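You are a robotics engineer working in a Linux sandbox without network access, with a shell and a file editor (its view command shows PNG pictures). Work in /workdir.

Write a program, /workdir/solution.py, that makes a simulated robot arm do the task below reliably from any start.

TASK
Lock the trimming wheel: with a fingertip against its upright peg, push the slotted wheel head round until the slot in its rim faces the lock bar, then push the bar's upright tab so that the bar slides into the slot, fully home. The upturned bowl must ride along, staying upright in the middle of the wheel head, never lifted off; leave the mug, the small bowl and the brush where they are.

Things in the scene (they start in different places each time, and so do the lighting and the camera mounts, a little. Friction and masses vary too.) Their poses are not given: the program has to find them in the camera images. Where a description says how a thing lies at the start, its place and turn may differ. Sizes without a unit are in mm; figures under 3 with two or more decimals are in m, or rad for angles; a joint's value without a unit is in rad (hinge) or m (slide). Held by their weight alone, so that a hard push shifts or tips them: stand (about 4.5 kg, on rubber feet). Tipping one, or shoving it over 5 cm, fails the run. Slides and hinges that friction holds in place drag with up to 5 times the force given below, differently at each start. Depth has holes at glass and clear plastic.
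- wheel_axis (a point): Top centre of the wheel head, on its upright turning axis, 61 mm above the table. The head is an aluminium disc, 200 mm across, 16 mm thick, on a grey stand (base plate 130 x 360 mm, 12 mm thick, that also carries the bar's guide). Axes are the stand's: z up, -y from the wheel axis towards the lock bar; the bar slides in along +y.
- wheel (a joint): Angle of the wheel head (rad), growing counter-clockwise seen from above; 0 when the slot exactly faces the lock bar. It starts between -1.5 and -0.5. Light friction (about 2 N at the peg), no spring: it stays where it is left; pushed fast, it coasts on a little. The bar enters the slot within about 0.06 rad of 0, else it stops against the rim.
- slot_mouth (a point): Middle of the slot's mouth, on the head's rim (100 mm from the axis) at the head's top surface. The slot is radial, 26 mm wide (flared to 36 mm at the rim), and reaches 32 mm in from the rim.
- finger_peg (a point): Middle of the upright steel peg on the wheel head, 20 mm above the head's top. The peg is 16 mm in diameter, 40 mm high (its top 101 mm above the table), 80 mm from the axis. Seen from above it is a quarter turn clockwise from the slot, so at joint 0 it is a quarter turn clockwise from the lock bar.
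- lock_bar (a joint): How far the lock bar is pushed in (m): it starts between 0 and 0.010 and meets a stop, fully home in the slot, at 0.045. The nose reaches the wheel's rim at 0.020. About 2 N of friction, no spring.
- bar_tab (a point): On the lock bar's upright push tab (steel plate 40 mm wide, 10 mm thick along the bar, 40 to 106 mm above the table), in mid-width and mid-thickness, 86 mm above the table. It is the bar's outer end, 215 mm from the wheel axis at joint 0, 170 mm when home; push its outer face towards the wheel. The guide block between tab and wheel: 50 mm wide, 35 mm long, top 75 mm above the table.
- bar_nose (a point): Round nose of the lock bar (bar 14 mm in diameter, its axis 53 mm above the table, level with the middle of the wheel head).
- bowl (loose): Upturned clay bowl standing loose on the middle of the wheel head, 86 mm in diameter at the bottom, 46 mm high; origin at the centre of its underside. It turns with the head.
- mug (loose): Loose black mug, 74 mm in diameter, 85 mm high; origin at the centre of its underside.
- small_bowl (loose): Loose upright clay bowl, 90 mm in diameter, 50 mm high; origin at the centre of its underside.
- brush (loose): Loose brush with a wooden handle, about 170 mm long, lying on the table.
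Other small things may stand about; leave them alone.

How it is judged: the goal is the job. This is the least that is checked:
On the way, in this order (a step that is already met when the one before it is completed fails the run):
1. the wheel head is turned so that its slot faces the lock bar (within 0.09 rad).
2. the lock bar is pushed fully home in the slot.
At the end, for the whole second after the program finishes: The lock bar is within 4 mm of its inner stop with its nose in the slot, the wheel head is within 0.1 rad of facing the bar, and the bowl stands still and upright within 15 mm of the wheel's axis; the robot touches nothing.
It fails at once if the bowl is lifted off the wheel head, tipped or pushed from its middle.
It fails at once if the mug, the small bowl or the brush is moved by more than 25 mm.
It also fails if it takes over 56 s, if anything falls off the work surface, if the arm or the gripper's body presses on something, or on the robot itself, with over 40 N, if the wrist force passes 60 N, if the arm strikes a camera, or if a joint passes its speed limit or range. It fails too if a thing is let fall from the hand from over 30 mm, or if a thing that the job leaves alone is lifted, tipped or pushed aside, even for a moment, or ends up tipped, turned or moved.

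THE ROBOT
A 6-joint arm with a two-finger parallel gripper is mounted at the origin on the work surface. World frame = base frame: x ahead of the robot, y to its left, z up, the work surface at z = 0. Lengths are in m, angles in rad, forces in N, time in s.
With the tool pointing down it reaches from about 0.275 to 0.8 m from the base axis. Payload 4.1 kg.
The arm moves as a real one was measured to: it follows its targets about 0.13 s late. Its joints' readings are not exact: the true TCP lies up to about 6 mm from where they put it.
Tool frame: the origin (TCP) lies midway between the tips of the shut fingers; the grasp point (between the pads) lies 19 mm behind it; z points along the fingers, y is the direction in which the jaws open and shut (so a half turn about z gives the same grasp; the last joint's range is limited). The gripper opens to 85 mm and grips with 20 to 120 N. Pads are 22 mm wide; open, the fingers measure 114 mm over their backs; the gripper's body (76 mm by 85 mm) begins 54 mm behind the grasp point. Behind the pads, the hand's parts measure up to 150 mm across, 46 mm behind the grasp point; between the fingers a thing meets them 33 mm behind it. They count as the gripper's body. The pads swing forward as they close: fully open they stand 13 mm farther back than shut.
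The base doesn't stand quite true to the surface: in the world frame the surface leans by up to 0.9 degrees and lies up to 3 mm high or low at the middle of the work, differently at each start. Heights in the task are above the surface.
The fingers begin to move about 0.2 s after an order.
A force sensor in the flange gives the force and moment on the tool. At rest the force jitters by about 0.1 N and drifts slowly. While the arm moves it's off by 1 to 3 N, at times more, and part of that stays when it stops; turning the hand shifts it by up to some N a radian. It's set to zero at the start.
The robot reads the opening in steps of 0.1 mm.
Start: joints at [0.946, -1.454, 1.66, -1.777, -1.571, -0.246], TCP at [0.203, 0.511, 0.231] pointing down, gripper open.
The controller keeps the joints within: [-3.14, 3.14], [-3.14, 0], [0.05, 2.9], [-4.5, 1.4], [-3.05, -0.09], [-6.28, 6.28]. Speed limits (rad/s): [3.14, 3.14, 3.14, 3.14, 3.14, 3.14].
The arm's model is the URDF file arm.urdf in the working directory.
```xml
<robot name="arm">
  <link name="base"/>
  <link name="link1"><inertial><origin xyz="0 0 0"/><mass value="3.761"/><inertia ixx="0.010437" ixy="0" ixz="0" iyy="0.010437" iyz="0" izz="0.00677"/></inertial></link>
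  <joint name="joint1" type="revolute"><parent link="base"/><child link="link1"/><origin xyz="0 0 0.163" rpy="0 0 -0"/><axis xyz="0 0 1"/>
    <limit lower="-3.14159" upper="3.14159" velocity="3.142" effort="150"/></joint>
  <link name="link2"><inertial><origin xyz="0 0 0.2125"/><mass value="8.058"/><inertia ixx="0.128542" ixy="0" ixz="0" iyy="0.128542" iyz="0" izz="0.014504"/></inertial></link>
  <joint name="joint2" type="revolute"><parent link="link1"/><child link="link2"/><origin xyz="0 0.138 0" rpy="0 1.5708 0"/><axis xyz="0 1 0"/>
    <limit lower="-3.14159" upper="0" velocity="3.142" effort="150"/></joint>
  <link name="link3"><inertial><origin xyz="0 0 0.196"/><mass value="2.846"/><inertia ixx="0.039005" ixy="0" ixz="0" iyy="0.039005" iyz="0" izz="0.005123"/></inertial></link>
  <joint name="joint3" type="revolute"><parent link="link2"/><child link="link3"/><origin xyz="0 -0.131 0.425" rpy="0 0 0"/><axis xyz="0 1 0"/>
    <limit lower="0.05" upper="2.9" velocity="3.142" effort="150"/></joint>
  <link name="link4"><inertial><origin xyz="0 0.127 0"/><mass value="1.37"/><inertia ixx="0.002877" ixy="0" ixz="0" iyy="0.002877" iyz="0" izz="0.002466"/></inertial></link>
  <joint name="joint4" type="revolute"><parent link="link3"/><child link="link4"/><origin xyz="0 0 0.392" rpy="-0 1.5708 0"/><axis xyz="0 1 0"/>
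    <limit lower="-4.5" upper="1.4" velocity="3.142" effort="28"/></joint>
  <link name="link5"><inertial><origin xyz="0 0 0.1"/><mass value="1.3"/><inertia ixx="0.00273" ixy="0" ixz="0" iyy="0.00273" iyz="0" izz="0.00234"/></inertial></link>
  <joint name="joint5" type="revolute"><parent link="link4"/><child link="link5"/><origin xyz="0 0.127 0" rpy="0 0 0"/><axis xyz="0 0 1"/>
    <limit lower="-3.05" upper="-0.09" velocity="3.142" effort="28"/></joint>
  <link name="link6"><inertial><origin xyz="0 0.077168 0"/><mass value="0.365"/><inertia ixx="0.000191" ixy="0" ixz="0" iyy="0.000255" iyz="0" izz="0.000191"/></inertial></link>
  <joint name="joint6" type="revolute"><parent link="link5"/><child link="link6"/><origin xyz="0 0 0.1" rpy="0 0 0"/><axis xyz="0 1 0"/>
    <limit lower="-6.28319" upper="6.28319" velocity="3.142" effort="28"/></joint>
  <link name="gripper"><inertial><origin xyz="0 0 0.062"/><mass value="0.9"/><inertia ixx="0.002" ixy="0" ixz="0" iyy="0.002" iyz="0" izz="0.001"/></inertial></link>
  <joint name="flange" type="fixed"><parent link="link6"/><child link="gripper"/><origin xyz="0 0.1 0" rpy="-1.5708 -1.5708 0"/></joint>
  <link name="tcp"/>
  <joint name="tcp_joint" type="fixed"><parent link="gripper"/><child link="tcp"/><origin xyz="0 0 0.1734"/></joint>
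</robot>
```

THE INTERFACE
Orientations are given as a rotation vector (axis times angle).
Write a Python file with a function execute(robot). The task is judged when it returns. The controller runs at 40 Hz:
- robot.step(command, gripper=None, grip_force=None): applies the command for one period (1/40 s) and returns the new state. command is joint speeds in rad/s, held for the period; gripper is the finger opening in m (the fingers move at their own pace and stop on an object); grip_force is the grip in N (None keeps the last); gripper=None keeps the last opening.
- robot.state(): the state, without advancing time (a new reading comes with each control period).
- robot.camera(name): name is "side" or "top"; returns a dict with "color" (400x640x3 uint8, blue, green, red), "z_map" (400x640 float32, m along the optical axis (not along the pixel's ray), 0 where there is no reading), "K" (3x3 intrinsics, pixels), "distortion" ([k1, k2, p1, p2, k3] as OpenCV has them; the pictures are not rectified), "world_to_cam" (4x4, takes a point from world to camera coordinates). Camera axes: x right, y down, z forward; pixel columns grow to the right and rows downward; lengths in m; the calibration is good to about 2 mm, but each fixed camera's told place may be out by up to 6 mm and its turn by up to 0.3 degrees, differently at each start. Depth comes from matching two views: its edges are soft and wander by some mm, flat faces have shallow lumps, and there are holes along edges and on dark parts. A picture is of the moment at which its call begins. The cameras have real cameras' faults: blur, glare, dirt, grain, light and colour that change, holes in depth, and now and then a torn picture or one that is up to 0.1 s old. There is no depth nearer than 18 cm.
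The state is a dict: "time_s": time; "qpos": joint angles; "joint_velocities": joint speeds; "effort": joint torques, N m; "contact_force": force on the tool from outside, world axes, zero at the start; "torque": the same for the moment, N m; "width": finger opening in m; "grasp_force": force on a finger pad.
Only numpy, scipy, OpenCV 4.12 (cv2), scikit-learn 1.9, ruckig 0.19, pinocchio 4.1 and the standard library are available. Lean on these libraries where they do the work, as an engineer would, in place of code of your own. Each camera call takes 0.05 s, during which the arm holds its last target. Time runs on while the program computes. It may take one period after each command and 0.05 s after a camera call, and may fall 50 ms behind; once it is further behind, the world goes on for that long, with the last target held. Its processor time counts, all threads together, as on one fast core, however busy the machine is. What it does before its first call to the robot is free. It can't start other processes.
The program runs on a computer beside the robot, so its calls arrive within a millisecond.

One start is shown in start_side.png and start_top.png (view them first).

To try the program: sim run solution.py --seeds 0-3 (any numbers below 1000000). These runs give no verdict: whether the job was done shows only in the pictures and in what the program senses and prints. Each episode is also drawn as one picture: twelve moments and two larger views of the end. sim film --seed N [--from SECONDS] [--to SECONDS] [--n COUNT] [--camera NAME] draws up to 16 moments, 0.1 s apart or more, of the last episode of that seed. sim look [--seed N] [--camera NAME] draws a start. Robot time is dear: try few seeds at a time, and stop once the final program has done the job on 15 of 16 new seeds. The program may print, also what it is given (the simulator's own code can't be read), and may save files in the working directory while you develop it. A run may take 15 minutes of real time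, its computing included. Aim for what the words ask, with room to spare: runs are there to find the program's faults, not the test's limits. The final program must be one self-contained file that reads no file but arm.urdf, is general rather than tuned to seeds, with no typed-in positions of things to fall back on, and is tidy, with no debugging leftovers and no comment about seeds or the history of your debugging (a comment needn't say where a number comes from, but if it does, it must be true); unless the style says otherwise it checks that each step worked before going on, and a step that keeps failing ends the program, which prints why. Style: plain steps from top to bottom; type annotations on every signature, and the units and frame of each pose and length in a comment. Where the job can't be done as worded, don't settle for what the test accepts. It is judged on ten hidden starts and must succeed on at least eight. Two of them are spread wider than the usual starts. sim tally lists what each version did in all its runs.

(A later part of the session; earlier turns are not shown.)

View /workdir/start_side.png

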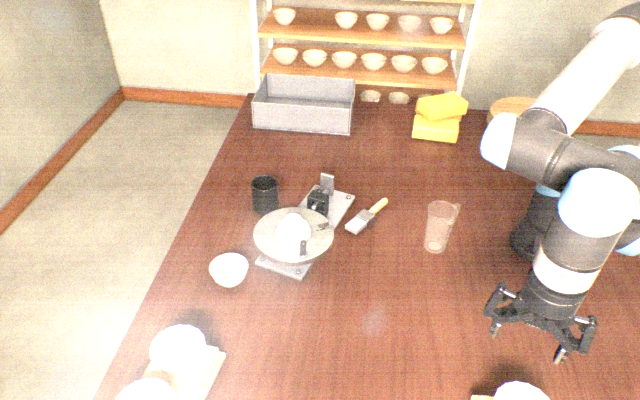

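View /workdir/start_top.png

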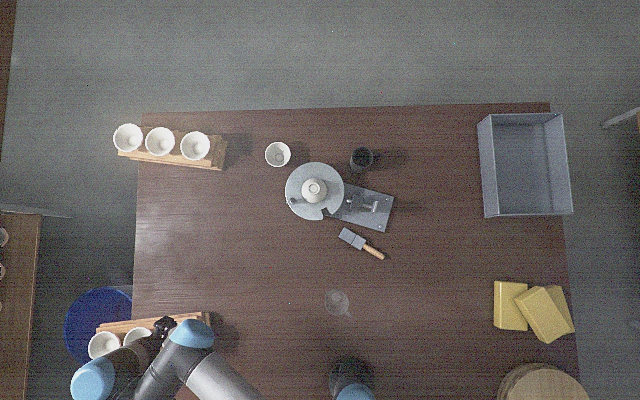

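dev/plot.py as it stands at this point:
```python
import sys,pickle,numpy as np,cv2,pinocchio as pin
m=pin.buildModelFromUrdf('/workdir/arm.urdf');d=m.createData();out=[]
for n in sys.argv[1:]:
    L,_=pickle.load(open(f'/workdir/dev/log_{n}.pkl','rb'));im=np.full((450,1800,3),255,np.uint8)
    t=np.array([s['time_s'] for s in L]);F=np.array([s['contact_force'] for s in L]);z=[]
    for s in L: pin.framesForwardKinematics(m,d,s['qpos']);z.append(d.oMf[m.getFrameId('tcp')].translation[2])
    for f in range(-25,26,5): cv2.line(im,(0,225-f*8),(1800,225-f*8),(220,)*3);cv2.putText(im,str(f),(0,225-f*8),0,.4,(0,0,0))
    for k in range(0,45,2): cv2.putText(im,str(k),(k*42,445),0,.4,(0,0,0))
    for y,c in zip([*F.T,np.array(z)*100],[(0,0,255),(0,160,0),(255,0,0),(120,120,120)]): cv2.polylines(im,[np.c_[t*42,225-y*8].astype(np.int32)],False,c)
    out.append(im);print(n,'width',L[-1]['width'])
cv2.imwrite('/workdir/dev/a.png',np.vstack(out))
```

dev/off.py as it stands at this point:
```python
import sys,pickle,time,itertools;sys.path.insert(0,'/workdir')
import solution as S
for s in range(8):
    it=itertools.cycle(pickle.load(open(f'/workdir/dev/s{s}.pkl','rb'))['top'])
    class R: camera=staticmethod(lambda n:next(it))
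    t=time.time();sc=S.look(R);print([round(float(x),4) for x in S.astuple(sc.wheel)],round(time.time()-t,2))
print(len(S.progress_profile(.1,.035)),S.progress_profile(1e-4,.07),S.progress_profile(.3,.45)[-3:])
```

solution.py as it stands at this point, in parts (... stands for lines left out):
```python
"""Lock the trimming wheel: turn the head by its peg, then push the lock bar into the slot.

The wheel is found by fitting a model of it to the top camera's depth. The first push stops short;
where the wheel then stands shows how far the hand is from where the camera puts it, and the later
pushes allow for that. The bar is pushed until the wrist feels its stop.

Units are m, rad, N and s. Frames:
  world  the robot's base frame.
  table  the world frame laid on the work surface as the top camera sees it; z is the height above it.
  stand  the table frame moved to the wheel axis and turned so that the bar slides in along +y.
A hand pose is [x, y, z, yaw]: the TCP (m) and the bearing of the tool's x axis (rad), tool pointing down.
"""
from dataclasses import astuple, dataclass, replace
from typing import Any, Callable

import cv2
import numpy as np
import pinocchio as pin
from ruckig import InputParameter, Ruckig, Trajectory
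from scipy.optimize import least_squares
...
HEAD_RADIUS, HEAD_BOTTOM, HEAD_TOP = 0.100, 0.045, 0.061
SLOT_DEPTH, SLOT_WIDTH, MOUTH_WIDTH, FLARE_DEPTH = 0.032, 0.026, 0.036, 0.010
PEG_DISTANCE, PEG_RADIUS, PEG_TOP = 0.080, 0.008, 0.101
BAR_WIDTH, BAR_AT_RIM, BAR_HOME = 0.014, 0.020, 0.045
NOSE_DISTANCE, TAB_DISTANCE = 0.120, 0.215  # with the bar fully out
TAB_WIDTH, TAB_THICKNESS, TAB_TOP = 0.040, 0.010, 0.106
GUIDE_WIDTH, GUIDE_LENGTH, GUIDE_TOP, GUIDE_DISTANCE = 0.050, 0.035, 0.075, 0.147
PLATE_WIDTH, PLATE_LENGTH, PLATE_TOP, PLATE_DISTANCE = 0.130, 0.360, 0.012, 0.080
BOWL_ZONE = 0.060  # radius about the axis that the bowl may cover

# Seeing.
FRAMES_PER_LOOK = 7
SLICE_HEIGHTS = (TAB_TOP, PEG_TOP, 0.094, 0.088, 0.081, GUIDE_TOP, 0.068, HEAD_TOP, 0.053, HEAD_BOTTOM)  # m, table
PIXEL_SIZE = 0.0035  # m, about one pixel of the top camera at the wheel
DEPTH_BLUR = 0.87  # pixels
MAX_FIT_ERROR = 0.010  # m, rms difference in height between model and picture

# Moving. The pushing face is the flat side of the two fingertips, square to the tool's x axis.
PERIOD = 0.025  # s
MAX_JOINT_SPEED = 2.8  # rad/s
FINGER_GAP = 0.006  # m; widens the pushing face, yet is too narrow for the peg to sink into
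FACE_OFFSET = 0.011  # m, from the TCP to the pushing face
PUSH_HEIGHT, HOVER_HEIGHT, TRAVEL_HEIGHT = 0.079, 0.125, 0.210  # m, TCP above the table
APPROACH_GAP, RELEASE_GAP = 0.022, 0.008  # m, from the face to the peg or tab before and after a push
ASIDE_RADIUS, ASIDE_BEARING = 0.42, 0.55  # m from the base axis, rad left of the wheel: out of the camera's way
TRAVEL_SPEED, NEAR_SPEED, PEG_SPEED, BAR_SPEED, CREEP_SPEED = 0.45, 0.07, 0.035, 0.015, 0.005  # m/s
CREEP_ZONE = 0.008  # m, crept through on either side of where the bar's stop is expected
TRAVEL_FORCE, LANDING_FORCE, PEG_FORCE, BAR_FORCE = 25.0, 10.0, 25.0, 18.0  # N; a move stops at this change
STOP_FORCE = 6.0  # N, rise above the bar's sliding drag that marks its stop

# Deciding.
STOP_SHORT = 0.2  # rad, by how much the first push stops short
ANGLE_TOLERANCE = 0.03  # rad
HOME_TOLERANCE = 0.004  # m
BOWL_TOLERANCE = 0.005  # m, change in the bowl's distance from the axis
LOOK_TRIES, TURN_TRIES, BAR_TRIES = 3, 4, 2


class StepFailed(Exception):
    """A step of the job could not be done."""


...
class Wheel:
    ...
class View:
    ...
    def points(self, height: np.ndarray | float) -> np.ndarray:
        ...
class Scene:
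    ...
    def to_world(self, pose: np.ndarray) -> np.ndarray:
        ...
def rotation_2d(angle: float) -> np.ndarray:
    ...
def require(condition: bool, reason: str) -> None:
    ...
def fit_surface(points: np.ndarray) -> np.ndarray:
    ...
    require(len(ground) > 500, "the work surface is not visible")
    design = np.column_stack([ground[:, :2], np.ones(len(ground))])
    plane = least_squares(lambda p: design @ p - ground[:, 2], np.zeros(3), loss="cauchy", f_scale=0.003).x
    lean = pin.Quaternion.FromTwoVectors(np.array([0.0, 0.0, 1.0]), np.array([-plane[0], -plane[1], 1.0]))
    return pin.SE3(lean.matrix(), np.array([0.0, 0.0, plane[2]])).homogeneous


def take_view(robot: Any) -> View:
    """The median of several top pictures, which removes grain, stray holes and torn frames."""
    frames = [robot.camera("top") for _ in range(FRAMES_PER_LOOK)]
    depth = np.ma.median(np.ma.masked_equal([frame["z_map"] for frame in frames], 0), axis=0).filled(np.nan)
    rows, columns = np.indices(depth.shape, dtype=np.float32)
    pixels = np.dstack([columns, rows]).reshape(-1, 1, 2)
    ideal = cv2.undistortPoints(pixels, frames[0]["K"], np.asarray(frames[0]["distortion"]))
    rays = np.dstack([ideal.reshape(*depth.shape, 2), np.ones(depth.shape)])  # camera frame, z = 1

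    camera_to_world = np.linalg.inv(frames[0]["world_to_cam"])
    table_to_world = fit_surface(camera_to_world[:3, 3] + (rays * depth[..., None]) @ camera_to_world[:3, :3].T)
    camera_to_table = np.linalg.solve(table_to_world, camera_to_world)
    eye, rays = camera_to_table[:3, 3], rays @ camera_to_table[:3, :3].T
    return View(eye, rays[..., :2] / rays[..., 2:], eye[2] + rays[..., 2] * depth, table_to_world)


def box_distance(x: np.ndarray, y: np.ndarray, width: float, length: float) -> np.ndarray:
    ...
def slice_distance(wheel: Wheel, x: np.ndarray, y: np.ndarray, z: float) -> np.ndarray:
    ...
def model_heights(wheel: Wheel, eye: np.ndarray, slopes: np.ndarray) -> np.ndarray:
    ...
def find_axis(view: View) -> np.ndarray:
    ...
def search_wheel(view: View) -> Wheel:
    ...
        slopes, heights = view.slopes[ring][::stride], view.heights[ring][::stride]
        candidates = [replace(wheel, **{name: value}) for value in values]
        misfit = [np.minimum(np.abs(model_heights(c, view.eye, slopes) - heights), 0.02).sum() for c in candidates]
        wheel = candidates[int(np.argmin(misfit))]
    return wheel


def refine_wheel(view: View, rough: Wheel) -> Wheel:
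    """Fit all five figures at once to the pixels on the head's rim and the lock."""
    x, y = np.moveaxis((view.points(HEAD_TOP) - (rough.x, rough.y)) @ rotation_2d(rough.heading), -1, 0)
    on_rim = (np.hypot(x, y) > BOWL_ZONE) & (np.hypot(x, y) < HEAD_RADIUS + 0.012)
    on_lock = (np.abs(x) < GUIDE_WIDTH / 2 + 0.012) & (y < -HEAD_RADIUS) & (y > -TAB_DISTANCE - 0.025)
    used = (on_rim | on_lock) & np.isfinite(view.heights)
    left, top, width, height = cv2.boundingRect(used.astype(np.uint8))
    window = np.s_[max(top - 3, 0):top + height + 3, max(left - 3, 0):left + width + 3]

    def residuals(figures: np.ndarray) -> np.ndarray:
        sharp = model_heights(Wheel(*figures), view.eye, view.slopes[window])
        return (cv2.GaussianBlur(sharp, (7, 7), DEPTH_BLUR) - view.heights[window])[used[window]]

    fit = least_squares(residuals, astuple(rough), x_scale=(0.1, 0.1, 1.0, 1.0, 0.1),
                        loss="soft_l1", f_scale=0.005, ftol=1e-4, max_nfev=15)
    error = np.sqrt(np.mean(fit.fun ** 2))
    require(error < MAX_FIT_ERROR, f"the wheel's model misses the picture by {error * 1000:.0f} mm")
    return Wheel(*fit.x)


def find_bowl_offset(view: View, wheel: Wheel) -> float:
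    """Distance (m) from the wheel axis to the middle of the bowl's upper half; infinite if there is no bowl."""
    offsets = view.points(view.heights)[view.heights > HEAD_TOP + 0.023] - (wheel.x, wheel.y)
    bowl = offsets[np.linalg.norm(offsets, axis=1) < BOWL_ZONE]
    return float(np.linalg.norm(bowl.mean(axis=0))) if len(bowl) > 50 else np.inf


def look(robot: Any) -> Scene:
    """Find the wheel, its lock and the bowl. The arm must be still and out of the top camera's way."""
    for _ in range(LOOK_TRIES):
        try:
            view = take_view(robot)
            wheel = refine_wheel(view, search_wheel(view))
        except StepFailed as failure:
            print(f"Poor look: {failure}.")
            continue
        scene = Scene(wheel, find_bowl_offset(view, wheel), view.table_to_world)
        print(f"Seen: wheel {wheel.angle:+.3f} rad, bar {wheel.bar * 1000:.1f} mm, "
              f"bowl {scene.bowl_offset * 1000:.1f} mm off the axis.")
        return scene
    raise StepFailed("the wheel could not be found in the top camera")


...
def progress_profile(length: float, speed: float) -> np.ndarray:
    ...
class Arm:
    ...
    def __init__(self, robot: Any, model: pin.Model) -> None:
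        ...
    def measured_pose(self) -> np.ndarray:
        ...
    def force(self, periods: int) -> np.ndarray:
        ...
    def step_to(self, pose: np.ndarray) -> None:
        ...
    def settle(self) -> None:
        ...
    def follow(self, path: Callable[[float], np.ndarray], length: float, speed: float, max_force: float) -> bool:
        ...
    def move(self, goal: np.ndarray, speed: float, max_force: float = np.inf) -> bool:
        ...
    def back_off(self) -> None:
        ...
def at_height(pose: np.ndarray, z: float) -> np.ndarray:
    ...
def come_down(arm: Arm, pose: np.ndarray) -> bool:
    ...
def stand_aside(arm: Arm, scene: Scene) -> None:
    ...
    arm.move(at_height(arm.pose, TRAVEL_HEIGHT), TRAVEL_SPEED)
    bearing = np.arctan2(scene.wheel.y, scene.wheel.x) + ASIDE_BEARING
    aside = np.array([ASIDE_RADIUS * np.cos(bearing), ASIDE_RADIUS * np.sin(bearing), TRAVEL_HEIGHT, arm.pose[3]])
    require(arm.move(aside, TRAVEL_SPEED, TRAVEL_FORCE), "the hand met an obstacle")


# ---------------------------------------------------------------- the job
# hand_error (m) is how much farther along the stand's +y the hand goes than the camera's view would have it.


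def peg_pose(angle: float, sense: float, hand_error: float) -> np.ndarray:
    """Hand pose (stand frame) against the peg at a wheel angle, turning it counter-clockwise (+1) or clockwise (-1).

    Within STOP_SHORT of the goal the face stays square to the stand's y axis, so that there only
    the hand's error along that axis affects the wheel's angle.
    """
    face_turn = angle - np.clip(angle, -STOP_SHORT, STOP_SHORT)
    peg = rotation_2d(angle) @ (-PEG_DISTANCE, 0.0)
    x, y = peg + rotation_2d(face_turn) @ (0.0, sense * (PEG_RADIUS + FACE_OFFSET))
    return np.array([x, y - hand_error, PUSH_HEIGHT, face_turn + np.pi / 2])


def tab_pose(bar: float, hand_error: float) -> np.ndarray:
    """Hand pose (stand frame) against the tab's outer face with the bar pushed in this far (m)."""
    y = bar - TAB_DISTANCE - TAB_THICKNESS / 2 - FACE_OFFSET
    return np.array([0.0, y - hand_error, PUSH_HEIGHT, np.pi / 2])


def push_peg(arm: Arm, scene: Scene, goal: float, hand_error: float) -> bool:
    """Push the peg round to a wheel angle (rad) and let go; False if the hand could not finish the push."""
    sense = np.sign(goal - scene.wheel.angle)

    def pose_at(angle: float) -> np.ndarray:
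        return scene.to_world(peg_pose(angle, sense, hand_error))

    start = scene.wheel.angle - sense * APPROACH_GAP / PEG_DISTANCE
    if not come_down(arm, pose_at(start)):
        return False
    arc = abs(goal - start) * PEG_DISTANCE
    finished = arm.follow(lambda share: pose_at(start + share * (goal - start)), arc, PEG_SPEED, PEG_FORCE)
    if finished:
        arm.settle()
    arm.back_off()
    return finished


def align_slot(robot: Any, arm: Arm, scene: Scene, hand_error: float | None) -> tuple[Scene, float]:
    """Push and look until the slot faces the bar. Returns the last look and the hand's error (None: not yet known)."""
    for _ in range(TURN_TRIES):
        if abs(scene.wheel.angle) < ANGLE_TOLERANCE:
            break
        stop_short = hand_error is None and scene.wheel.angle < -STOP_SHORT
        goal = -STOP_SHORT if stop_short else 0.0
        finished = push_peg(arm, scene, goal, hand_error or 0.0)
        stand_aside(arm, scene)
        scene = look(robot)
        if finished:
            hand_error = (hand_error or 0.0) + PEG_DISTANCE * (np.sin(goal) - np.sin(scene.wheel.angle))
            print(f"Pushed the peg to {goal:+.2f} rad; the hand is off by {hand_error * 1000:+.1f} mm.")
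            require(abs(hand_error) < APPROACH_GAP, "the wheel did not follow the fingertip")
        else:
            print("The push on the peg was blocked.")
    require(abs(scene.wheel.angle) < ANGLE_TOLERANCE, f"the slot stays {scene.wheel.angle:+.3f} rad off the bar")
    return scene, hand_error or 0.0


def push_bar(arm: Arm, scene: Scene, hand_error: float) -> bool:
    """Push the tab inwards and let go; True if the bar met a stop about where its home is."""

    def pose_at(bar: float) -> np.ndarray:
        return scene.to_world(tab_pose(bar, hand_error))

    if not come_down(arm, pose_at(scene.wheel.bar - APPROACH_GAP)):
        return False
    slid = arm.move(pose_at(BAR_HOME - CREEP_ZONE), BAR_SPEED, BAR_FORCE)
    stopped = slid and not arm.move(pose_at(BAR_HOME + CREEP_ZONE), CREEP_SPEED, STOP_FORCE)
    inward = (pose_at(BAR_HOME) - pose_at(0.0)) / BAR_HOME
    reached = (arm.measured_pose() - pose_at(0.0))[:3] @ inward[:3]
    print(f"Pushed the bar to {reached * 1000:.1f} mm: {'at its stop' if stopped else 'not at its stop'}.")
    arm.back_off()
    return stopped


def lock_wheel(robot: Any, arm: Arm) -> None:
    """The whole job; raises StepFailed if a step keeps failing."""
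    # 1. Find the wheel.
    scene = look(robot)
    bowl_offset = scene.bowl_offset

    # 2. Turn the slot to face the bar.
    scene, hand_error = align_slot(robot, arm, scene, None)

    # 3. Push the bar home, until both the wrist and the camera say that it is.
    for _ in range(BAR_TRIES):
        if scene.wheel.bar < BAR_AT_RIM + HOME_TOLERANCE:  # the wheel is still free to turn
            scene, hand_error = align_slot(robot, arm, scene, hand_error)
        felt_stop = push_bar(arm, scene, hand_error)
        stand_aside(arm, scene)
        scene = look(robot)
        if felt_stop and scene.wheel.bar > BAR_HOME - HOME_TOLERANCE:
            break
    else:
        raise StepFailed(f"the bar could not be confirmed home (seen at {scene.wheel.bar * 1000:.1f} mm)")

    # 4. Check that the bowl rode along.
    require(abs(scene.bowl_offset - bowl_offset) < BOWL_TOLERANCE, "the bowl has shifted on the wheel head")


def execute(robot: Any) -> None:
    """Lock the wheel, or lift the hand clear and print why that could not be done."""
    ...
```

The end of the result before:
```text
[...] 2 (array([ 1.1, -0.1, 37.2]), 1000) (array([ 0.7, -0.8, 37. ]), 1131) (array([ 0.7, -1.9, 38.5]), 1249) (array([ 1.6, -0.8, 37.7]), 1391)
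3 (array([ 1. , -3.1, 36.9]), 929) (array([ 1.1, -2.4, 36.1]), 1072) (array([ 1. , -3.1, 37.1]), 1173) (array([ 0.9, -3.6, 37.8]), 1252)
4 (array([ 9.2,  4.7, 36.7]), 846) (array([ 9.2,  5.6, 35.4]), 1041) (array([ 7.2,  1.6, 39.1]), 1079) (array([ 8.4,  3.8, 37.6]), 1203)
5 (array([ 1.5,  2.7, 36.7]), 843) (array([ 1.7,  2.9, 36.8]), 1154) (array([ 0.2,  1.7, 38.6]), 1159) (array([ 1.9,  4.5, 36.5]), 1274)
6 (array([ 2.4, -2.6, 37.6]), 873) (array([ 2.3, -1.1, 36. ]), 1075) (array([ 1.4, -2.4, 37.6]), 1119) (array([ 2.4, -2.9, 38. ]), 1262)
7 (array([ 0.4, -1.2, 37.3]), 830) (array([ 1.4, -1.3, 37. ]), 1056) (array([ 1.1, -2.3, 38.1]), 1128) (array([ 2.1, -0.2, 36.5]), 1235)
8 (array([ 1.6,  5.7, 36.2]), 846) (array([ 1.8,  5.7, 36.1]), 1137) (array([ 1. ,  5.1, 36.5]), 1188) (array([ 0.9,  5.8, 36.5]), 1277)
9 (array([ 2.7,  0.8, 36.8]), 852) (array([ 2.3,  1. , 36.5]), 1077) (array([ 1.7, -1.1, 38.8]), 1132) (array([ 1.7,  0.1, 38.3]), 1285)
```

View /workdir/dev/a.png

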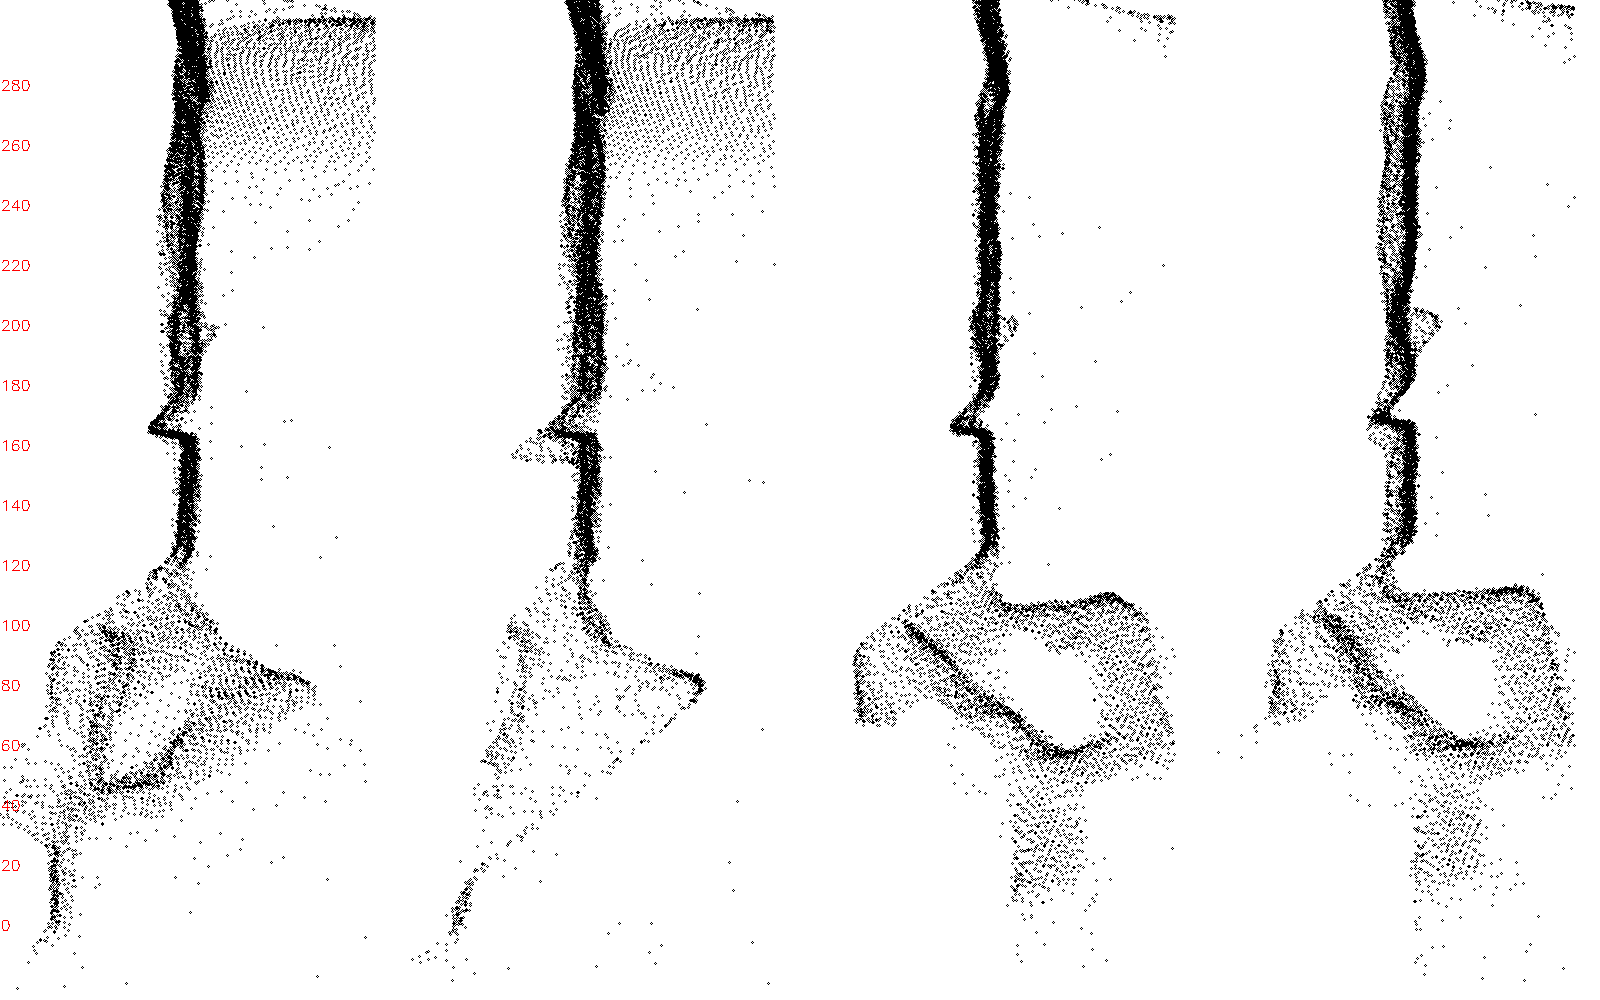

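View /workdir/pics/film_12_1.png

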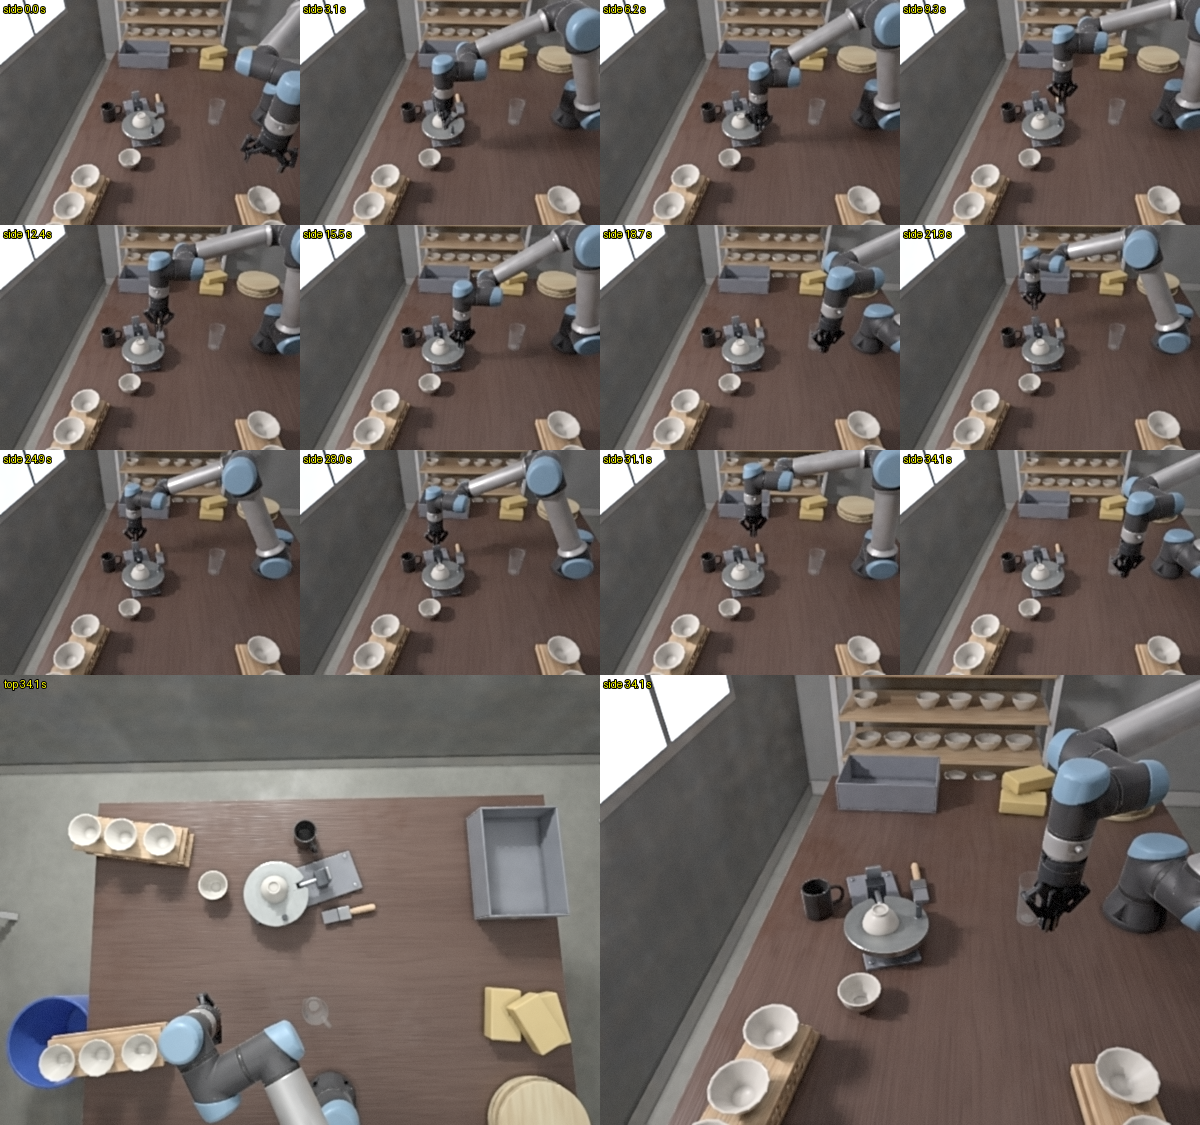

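```bash
cd /workdir; python - <<'E'
s=open('solution.py').read()
def rep(a,b):
    global s
    assert s.count(a)==1,a
    s=s.replace(a,b)
rep('''The wheel is found by fitting a model of it to the top camera's depth. The first push stops short;
where the wheel then stands shows how far the hand is from where the camera puts it, and the later
pushes allow for that. The bar is pushed until the wrist feels its stop.
''','''The wheel is found by fitting a model of it to the top camera's depth. Camera and arm are each some mm
out, so the hand's error is measured: first by seeing wrist and wheel together in the side camera, then
from where each push leaves the wheel. The bar is pushed until the wrist feels its stop.
''')
rep("as the top camera sees it;","as a camera sees it;")
rep('''tool pointing down.
"""''','''tool pointing down.
The hand's error is [x, y] (m, stand frame): where the hand really goes, less where it is sent.
"""''')
rep('''PIXEL_SIZE = 0.0035  # m, about one pixel of the top camera at the wheel''','''PIXEL_SIZE = 0.0035  # m, about one pixel at the wheel''')
rep('''MAX_FIT_ERROR = 0.010  # m, rms difference in height between model and picture
''','''MAX_FIT_ERROR = 0.012  # m, rms difference in height between model and picture
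WRIST_RADIUS, WRIST_BOTTOM, WRIST_TOP = 0.037, 0.130, 0.230  # m; the wrist is round between these heights over the TCP
''')
rep('''def take_view(robot: Any) -> View:
    """The median of several top pictures, which removes grain, stray holes and torn frames."""
    frames = [robot.camera("top") for''','''def take_view(robot: Any, camera: str) -> View:
    """The median of several pictures, which removes grain, stray holes and torn frames."""
    frames = [robot.camera(camera) for''')
rep("view = take_view(robot)\n",'view = take_view(robot, "top")\n')
rep('''    used = (on_rim | on_lock) & np.isfinite(view.heights)
''','''    used = (on_rim | on_lock) & (view.heights < HOVER_HEIGHT)  # neither holes nor the hand
''')
rep('''def look(robot: Any)''','''def find_wrist(view: View, tcp: np.ndarray) -> np.ndarray:
    """x and y (m, world frame) of the upright wrist's axis, given roughly where the TCP is (m, world frame)."""
    seen = np.dstack([view.points(view.heights), view.heights]).reshape(-1, 3)
    points = seen @ view.table_to_world[:3, :3].T + view.table_to_world[:3, 3] - tcp
    near = np.linalg.norm(points[:, :2], axis=1) < WRIST_RADIUS + APPROACH_GAP
    shell = points[near & (points[:, 2] > WRIST_BOTTOM) & (points[:, 2] < WRIST_TOP), :2]
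    require(len(shell) > 200, "the wrist is not visible")
    fit = least_squares(lambda centre: np.linalg.norm(shell - centre, axis=1) - WRIST_RADIUS, np.zeros(2),
                        loss="cauchy", f_scale=0.002)
    require(np.median(np.abs(fit.fun)) < 0.003, "the wrist does not look round")
    return tcp[:2] + fit.x


def look(robot: Any)''')
rep('''# hand_error (m) is how much farther along the stand's +y the hand goes than the camera's view would have it.
''','')
rep("sense: float, hand_error: float)","sense: float, hand_error: np.ndarray)")
rep('''(PEG_RADIUS + FACE_OFFSET))
    return np.array([x, y - hand_error,''','''(PEG_RADIUS + FACE_OFFSET)) - hand_error
    return np.array([x, y,''')
rep("def tab_pose(bar: float, hand_error: float)","def tab_pose(bar: float, hand_error: np.ndarray)")
rep('''    y = bar - TAB_DISTANCE - TAB_THICKNESS / 2 - FACE_OFFSET
    return np.array([0.0, y - hand_error, PUSH_HEIGHT, np.pi / 2])
''','''    x, y = (0.0, bar - TAB_DISTANCE - TAB_THICKNESS / 2 - FACE_OFFSET) - hand_error
    return np.array([x, y, PUSH_HEIGHT, np.pi / 2])


def sight_hand(robot: Any, arm: Arm, scene: Scene) -> np.ndarray:
    """Hold the hand over the wheel and return its error as the side camera sees it; zero if it cannot tell."""
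    over_rim = np.array([-HEAD_RADIUS, 0.0, TRAVEL_HEIGHT, np.pi / 2])  # stand frame
    sent = scene.to_world(over_rim)
    require(arm.move(sent, TRAVEL_SPEED, TRAVEL_FORCE), "the hand met an obstacle")
    arm.settle()
    for _ in range(LOOK_TRIES):
        try:
            view = take_view(robot, "side")
            x, y = find_axis(view)
            side = replace(scene, wheel=refine_wheel(view, replace(scene.wheel, x=x, y=y)),
                           table_to_world=view.table_to_world)
            side = replace(side, wheel=replace(side.wheel, heading=scene.wheel.heading))
            error = (find_wrist(view, sent[:3]) - side.to_world(over_rim)[:2]) @ rotation_2d(scene.wheel.heading)
            require(np.linalg.norm(error) < MAX_HAND_ERROR, "the two cameras disagree")
        except StepFailed as failure:
            print(f"Poor side view: {failure}.")
            continue
        print(f"Sighted the hand: off by {np.round(error * 1000, 1)} mm.")
        return error
    print("Going on by the top camera alone.")
    return np.zeros(2)
''')
rep('''            side = replace(scene, wheel=refine_wheel(view, replace(scene.wheel, x=x, y=y)),
                           table_to_world=view.table_to_world)
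            side = replace(side, wheel=replace(side.wheel, heading=scene.wheel.heading))
''','''            fitted = refine_wheel(view, replace(scene.wheel, x=x, y=y))
            side = Scene(replace(scene.wheel, x=fitted.x, y=fitted.y), scene.bowl_offset, view.table_to_world)
''')
rep("goal: float, hand_error: float)","goal: float, hand_error: np.ndarray)")
rep("def push_bar(arm: Arm, scene: Scene, hand_error: float)","def push_bar(arm: Arm, scene: Scene, hand_error: np.ndarray)")
a=s.index("def align_slot");b=s.index("def push_bar")
s=s[:a]+'''def turn_wheel(robot: Any, arm: Arm, scene: Scene, goal: float, hand_error: np.ndarray) -> tuple[Scene, np.ndarray]:
    """Push the wheel to an angle (rad) and look. Returns the look and the hand's error, corrected by the miss."""
    finished = push_peg(arm, scene, goal, hand_error)
    print(f"Pushed the peg to {goal:+.2f} rad." if finished else "The push on the peg was blocked.")
    stand_aside(arm, scene)
    scene = look(robot)
    if not finished:
        return scene, hand_error
    miss = PEG_DISTANCE * (np.sin(goal) - np.sin(scene.wheel.angle))  # m, of the peg along the stand's y
    require(abs(miss) < MAX_HAND_ERROR, "the wheel did not follow the fingertip")
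    return scene, hand_error + (0.0, miss)


def align_slot(robot: Any, arm: Arm, scene: Scene, hand_error: np.ndarray) -> tuple[Scene, np.ndarray]:
    """Turn the wheel, either way, until the slot faces the bar. Returns the last look and the hand's error."""
    for _ in range(TURN_TRIES):
        if abs(scene.wheel.angle) < ANGLE_TOLERANCE:
            break
        scene, hand_error = turn_wheel(robot, arm, scene, 0.0, hand_error)
    require(abs(scene.wheel.angle) < ANGLE_TOLERANCE, f"the slot stays {scene.wheel.angle:+.3f} rad off the bar")
    return scene, hand_error


'''+s[b:]
rep('''    # 2. Turn the slot to face the bar.
    scene, hand_error = align_slot(robot, arm, scene, None)

    # 3. Push''','''    # 2. Measure the hand's error before touching anything.
    hand_error = sight_hand(robot, arm, scene)

    # 3. Turn the wheel most of the way, which shows what is left of that error.
    if scene.wheel.angle < -STOP_SHORT:
        scene, hand_error = turn_wheel(robot, arm, scene, -STOP_SHORT, hand_error)

    # 4. Turn it until the slot faces the bar.
    scene, hand_error = align_slot(robot, arm, scene, hand_error)

    # 5. Push''')
rep("# 4. Check that","# 6. Check that")
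rep("LOOK_TRIES, TURN_TRIES, BAR_TRIES = 3, 4, 2","MAX_HAND_ERROR = 0.025  # m; a larger figure is a false measurement or a missed peg\nLOOK_TRIES, TURN_TRIES, BAR_TRIES = 3, 3, 2")
open('solution.py','w').write(s)
E
cat > dev/off2.py <<'E'
import sys,pickle,time,itertools;sys.path.insert(0,'/workdir')
import solution as S,numpy as np
S.require=lambda c,r: c or print('FAIL',r)
for s in range(8):
    d=pickle.load(open(f'/workdir/dev/s{s}.pkl','rb'));it={n:itertools.cycle(d[n]) for n in('top','side')}
    class R: camera=staticmethod(lambda n:next(it[n]))
    sc=S.look(R);v=S.take_view(R,'side');x,y=S.find_axis(v);S.MAX_FIT_ERROR=1e-9
    w=S.refine_wheel(v,S.replace(sc.wheel,x=x,y=y));S.MAX_FIT_ERROR=1
    a=sc.table_to_world@[sc.wheel.x,sc.wheel.y,.061,1];b=v.table_to_world@[w.x,w.y,.061,1];p=np.array([.20337,.51099,.2313])
    print(np.round([x-w.x,y-w.y],4),np.round((S.find_wrist(v,p)-p[:2]-(b-a)[:2])*1e3,1))
E
python dev/off2.py; cat solution.py dev/tail.py > dev/run.py; sim run dev/run.py --seeds 1,2,5,6 || sim run dev/run.py --seeds 1-2; python dev/plot.py 2 3 4 5
```

View /workdir/dev/a.png

```text
Seen: wheel -0.666 rad, bar 10.2 mm, bowl 5.3 mm off the axis.
FAIL the wheel's model misses the picture by 8 mm
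[-0.0018 -0.0021] [ 7.7 -0.5]
Seen: wheel -1.189 rad, bar 5.4 mm, bowl 12.9 mm off the axis.
FAIL the wheel's model misses the picture by 9 mm
[-0.0017 -0.0011] [-2.8 11.5]
Seen: wheel -0.908 rad, bar 9.2 mm, bowl 3.0 mm off the axis.
FAIL the wheel's model misses the picture by 7 mm
[-0.0009 -0.0016] [5.1 0.2]
Seen: wheel -1.421 rad, bar 2.5 mm, bowl 2.3 mm off the axis.
FAIL the wheel's model misses the picture by 8 mm
[ 0.0021 -0.0003] [ 2.8 -0.6]
Seen: wheel -0.899 rad, bar 3.3 mm, bowl 3.5 mm off the axis.
FAIL the wheel's model misses the picture by 8 mm
[-0.0019 -0.0002] [-1.  -4.5]
Seen: wheel -1.444 rad, bar 2.8 mm, bowl 11.1 mm off the axis.
FAIL the wheel's model misses the picture by 7 mm
[ 0.0014 -0.0015] [ 0.6 -3.4]
Seen: wheel -0.518 rad, bar 6.5 mm, bowl 13.6 mm off the axis.
FAIL the wheel's model misses the picture by 10 mm
[-0.0001  0.0009] [ 0.1 -2.6]
Seen: wheel -1.213 rad, bar 10.2 mm, bowl 13.7 mm off the axis.
FAIL the wheel's model misses the picture by 8 mm
[-0.0018 -0.0022] [-1.5 -1.9]
seed 1: ran (36.15 s, 1.38 s of it while the program computed)
  peaks (forces smoothed over 0.04 s; joint_speed as a share of its limit): {'wrist_N': 14.06, 'joint_speed': 0.49}
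  printed:
    Seen: wheel -1.184 rad, bar 5.3 mm, bowl 12.6 mm off the axis.
    Sighted the hand: off by [-0.2  8.1] mm.
    Pushed the peg to -0.20 rad.
    Seen: wheel -0.247 rad, bar 5.4 mm, bowl 11.2 mm off the axis.
    Pushed the peg to +0.00 rad.
    Seen: wheel +0.005 rad, bar 5.3 mm, bowl 11.7 mm off the axis.
    Pushed the bar to 46.6 mm: at its stop.
    Seen: wheel +0.012 rad, bar 44.4 mm, bowl 11.8 mm off the axis.
    The wheel is locked.
    log 5
seed 2: ran (33.32 s, 1.4 s of it while the program computed)
  peaks (forces smoothed over 0.04 s; joint_speed as a share of its limit): {'wrist_N': 13.23, 'joint_speed': 0.46}
  printed:
    Seen: wheel -0.903 rad, bar 9.8 mm, bowl 3.6 mm off the axis.
    Sighted the hand: off by [6.1 1.3] mm.
    Pushed the peg to -0.20 rad.
    Seen: wheel -0.208 rad, bar 8.9 mm, bowl 2.3 mm off the axis.
    Pushed the peg to +0.00 rad.
    Seen: wheel -0.009 rad, bar 9.0 mm, bowl 1.7 mm off the axis.
    Pushed the bar to 44.3 mm: at its stop.
    Seen: wheel -0.018 rad, bar 46.5 mm, bowl 2.1 mm off the axis.
    The wheel is locked.
    log 2
seed 5: ran (37.43 s, 1.41 s of it while the program computed)
  peaks (forces smoothed over 0.04 s; joint_speed as a share of its limit): {'wrist_N': 14.93, 'joint_speed': 0.44}
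  printed:
    Seen: wheel -1.444 rad, bar 3.0 mm, bowl 11.0 mm off the axis.
    Sighted the hand: off by [ 1.3 -4.3] mm.
    Pushed the peg to -0.20 rad.
    Seen: wheel -0.267 rad, bar 3.3 mm, bowl 10.0 mm off the axis.
    Pushed the peg to +0.00 rad.
    Seen: wheel +0.006 rad, bar 2.8 mm, bowl 10.3 mm off the axis.
    Pushed the bar to 45.9 mm: at its stop.
    Seen: wheel +0.005 rad, bar 45.5 mm, bowl 10.0 mm off the axis.
    The wheel is locked.
    log 4
seed 6: ran (33.18 s, 1.41 s of it while the program computed)
  peaks (forces smoothed over 0.04 s; joint_speed as a share of its limit): {'wrist_N': 11.74, 'joint_speed': 0.46}
  printed:
    Seen: wheel -0.518 rad, bar 6.4 mm, bowl 12.7 mm off the axis.
    Sighted the hand: off by [ 0.4 -3. ] mm.
    Pushed the peg to -0.20 rad.
    Seen: wheel -0.219 rad, bar 6.6 mm, bowl 13.7 mm off the axis.
    Pushed the peg to +0.00 rad.
    Seen: wheel -0.004 rad, bar 6.9 mm, bowl 13.4 mm off the axis.
    Pushed the bar to 46.0 mm: at its stop.
    Seen: wheel -0.005 rad, bar 44.6 mm, bowl 13.9 mm off the axis.
    The wheel is locked.
    log 3
seed 1 drawn, picture: /workdir/pics/film_16_1.png
seed 2 drawn, picture: /workdir/pics/film_16_2.png
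seed 5 drawn, picture: /workdir/pics/film_16_5.png
seed 6 drawn, picture: /workdir/pics/film_16_6.png
4 run
2 width 0.005984
3 width 0.005984
4 width 0.005984
5 width 0.005984
```

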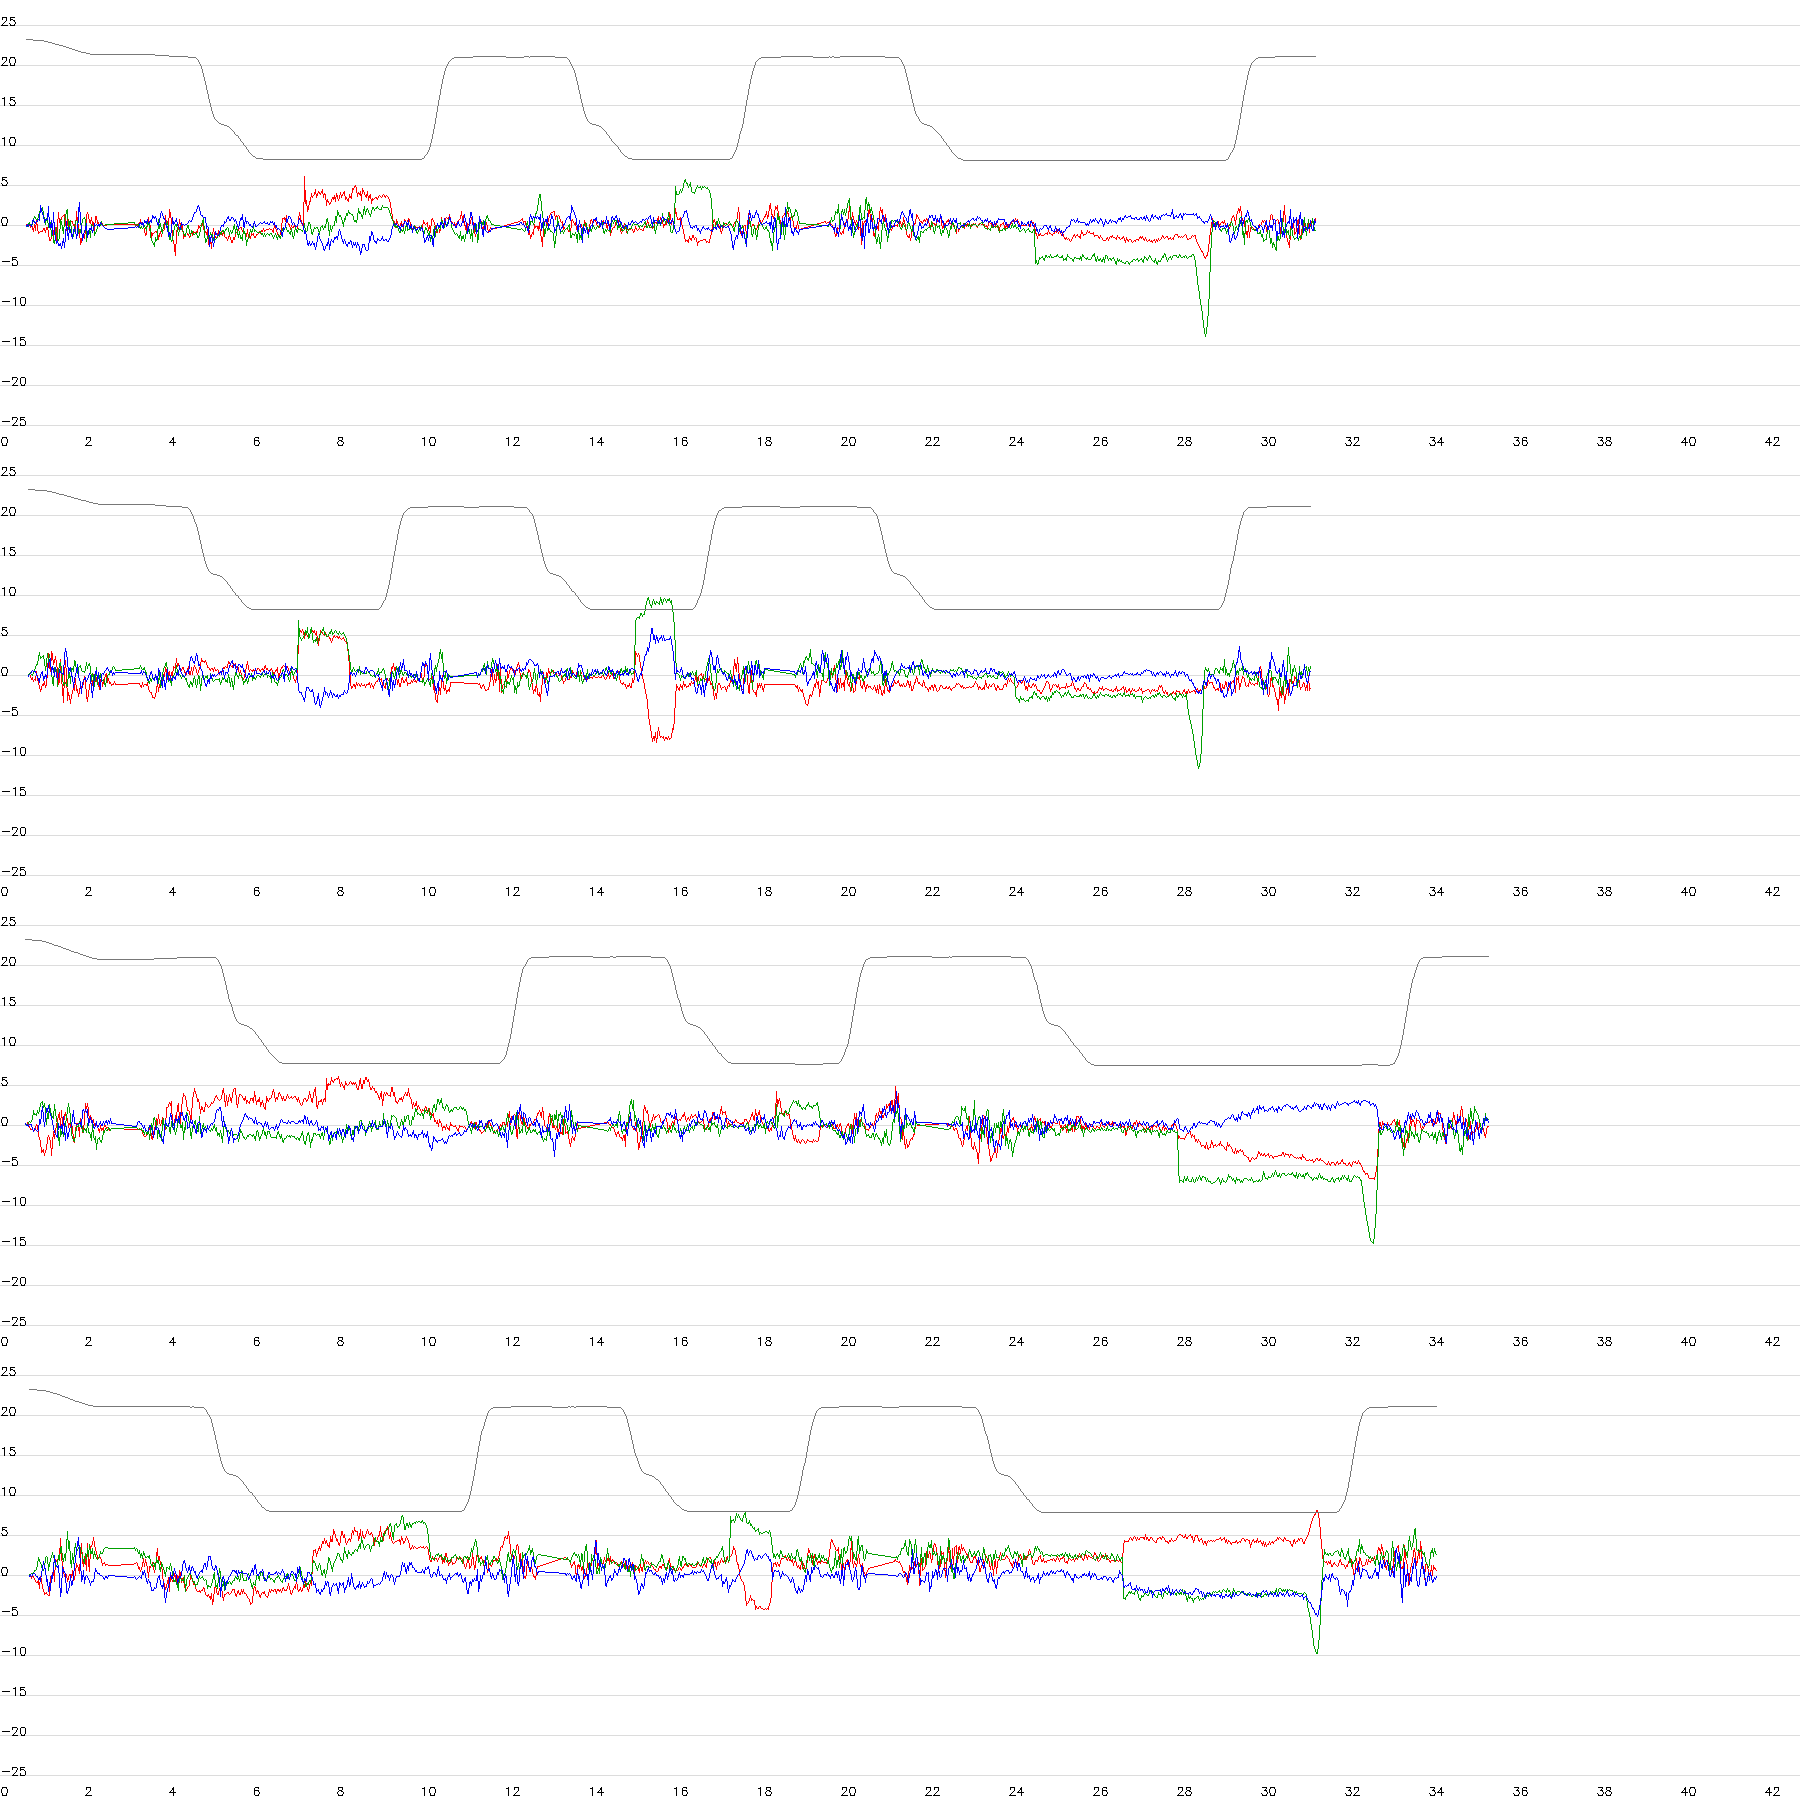

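```bash
cd /workdir; python - <<'E'
s=open('solution.py').read()
def rep(a,b):
    global s
    assert s.count(a)==1,a
    s=s.replace(a,b)
rep("MAX_FIT_ERROR = 0.012  # m,","TOP_FIT_ERROR, SIDE_FIT_ERROR = 0.010, 0.014  # m, largest")
rep('''def refine_wheel(view: View, rough: Wheel) -> Wheel:
    """Fit all five figures at once to the pixels on the head's rim and the lock."""''','''def refine_wheel(view: View, rough: Wheel, max_error: float) -> Wheel:
    """Fit all five figures at once to the pixels on the head's rim and the lock, within max_error (m, rms)."""''')
rep("error < MAX_FIT_ERROR","error < max_error")
rep("search_wheel(view))","search_wheel(view), TOP_FIT_ERROR)")
rep("x=x, y=y))","x=x, y=y), SIDE_FIT_ERROR)")
rep('''    stopped = slid and not arm.move(pose_at(BAR_HOME + CREEP_ZONE), CREEP_SPEED, STOP_FORCE)
''','''    # With the bar nearly home the finger meets the tab only while creeping, so the drag is still to come.
    sliding = scene.wheel.bar < BAR_HOME - CREEP_ZONE - HOME_TOLERANCE
    stopped = slid and not arm.move(pose_at(BAR_HOME + CREEP_ZONE), CREEP_SPEED, STOP_FORCE if sliding else BAR_FORCE)
''')
rep("WRIST_RADIUS, WRIST_BOTTOM, WRIST_TOP = 0.037, 0.130, 0.230  # m; the wrist is round between these heights over the TCP","WRIST_RADIUS = 0.037  # m\nWRIST_BOTTOM, WRIST_TOP = 0.130, 0.230  # m above the TCP, the wrist's round part")
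rep("< WRIST_RADIUS + APPROACH_GAP","< WRIST_RADIUS + MAX_HAND_ERROR")
rep('''"""Hand pose (stand frame) against the peg at a wheel angle, turning it counter-clockwise (+1) or clockwise (-1).

    Within''','''"""Hand pose (stand frame) against the peg at a wheel angle (rad); sense is +1 to turn counter-clockwise, else -1.

    Within''')
open('solution.py','w').write(s)
E
cat solution.py - > dev/f1.py <<'E'

_pp=push_peg;_n=[0]
def push_peg(arm,scene,goal,he):
    _n[0]+=1
    return _pp(arm,scene,goal+(0.12 if _n[0]==2 else 0),he) and _n[0]!=2
E
cat solution.py - > dev/f2.py <<'E'

_al=align_slot;_n=[0]
def align_slot(robot,arm,scene,he):
    _n[0]+=1
    return (scene,he) if _n[0]<=2 else _al(robot,arm,scene,he)
E
sim run dev/f1.py --seeds 3; sim run dev/f2.py --seeds 7; awk 'length>120' solution.py
```

```text
seed 3: ran (43.58 s, 1.56 s of it while the program computed)
  peaks (forces smoothed over 0.04 s; joint_speed as a share of its limit): {'wrist_N': 17.75, 'joint_speed': 0.47}
  printed:
    Seen: wheel -1.419 rad, bar 3.0 mm, bowl 2.0 mm off the axis.
    Sighted the hand: off by [ 2.4 -3.5] mm.
    Pushed the peg to -0.20 rad.
    Seen: wheel -0.194 rad, bar 3.2 mm, bowl 1.5 mm off the axis.
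    The push on the peg was blocked.
    Seen: wheel +0.110 rad, bar 2.8 mm, bowl 1.4 mm off the axis.
    Pushed the peg to +0.00 rad.
    Seen: wheel +0.004 rad, bar 3.4 mm, bowl 1.6 mm off the axis.
    Pushed the bar to 44.8 mm: at its stop.
    Seen: wheel -0.003 rad, bar 43.8 mm, bowl 1.3 mm off the axis.
    The wheel is locked.
seed 3 drawn, picture: /workdir/pics/film_17_3.png
1 run
seed 7: ran (43.93 s, 1.62 s of it while the program computed)
  peaks (forces smoothed over 0.04 s; joint_speed as a share of its limit): {'wrist_N': 17.62, 'joint_speed': 0.44}
  printed:
    Seen: wheel -1.212 rad, bar 10.2 mm, bowl 14.2 mm off the axis.
    Sighted the hand: off by [-0.3 -1.7] mm.
    Pushed the peg to -0.20 rad.
    Seen: wheel -0.183 rad, bar 10.0 mm, bowl 13.0 mm off the axis.
    Pushed the bar to 20.9 mm: not at its stop.
    Seen: wheel -0.175 rad, bar 21.3 mm, bowl 13.5 mm off the axis.
    Pushed the peg to +0.00 rad.
    Seen: wheel -0.010 rad, bar 21.5 mm, bowl 13.2 mm off the axis.
    Pushed the bar to 45.7 mm: at its stop.
    Seen: wheel -0.006 rad, bar 45.8 mm, bowl 13.0 mm off the axis.
    The wheel is locked.
seed 7 drawn, picture: /workdir/pics/film_18_7.png
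1 run
```

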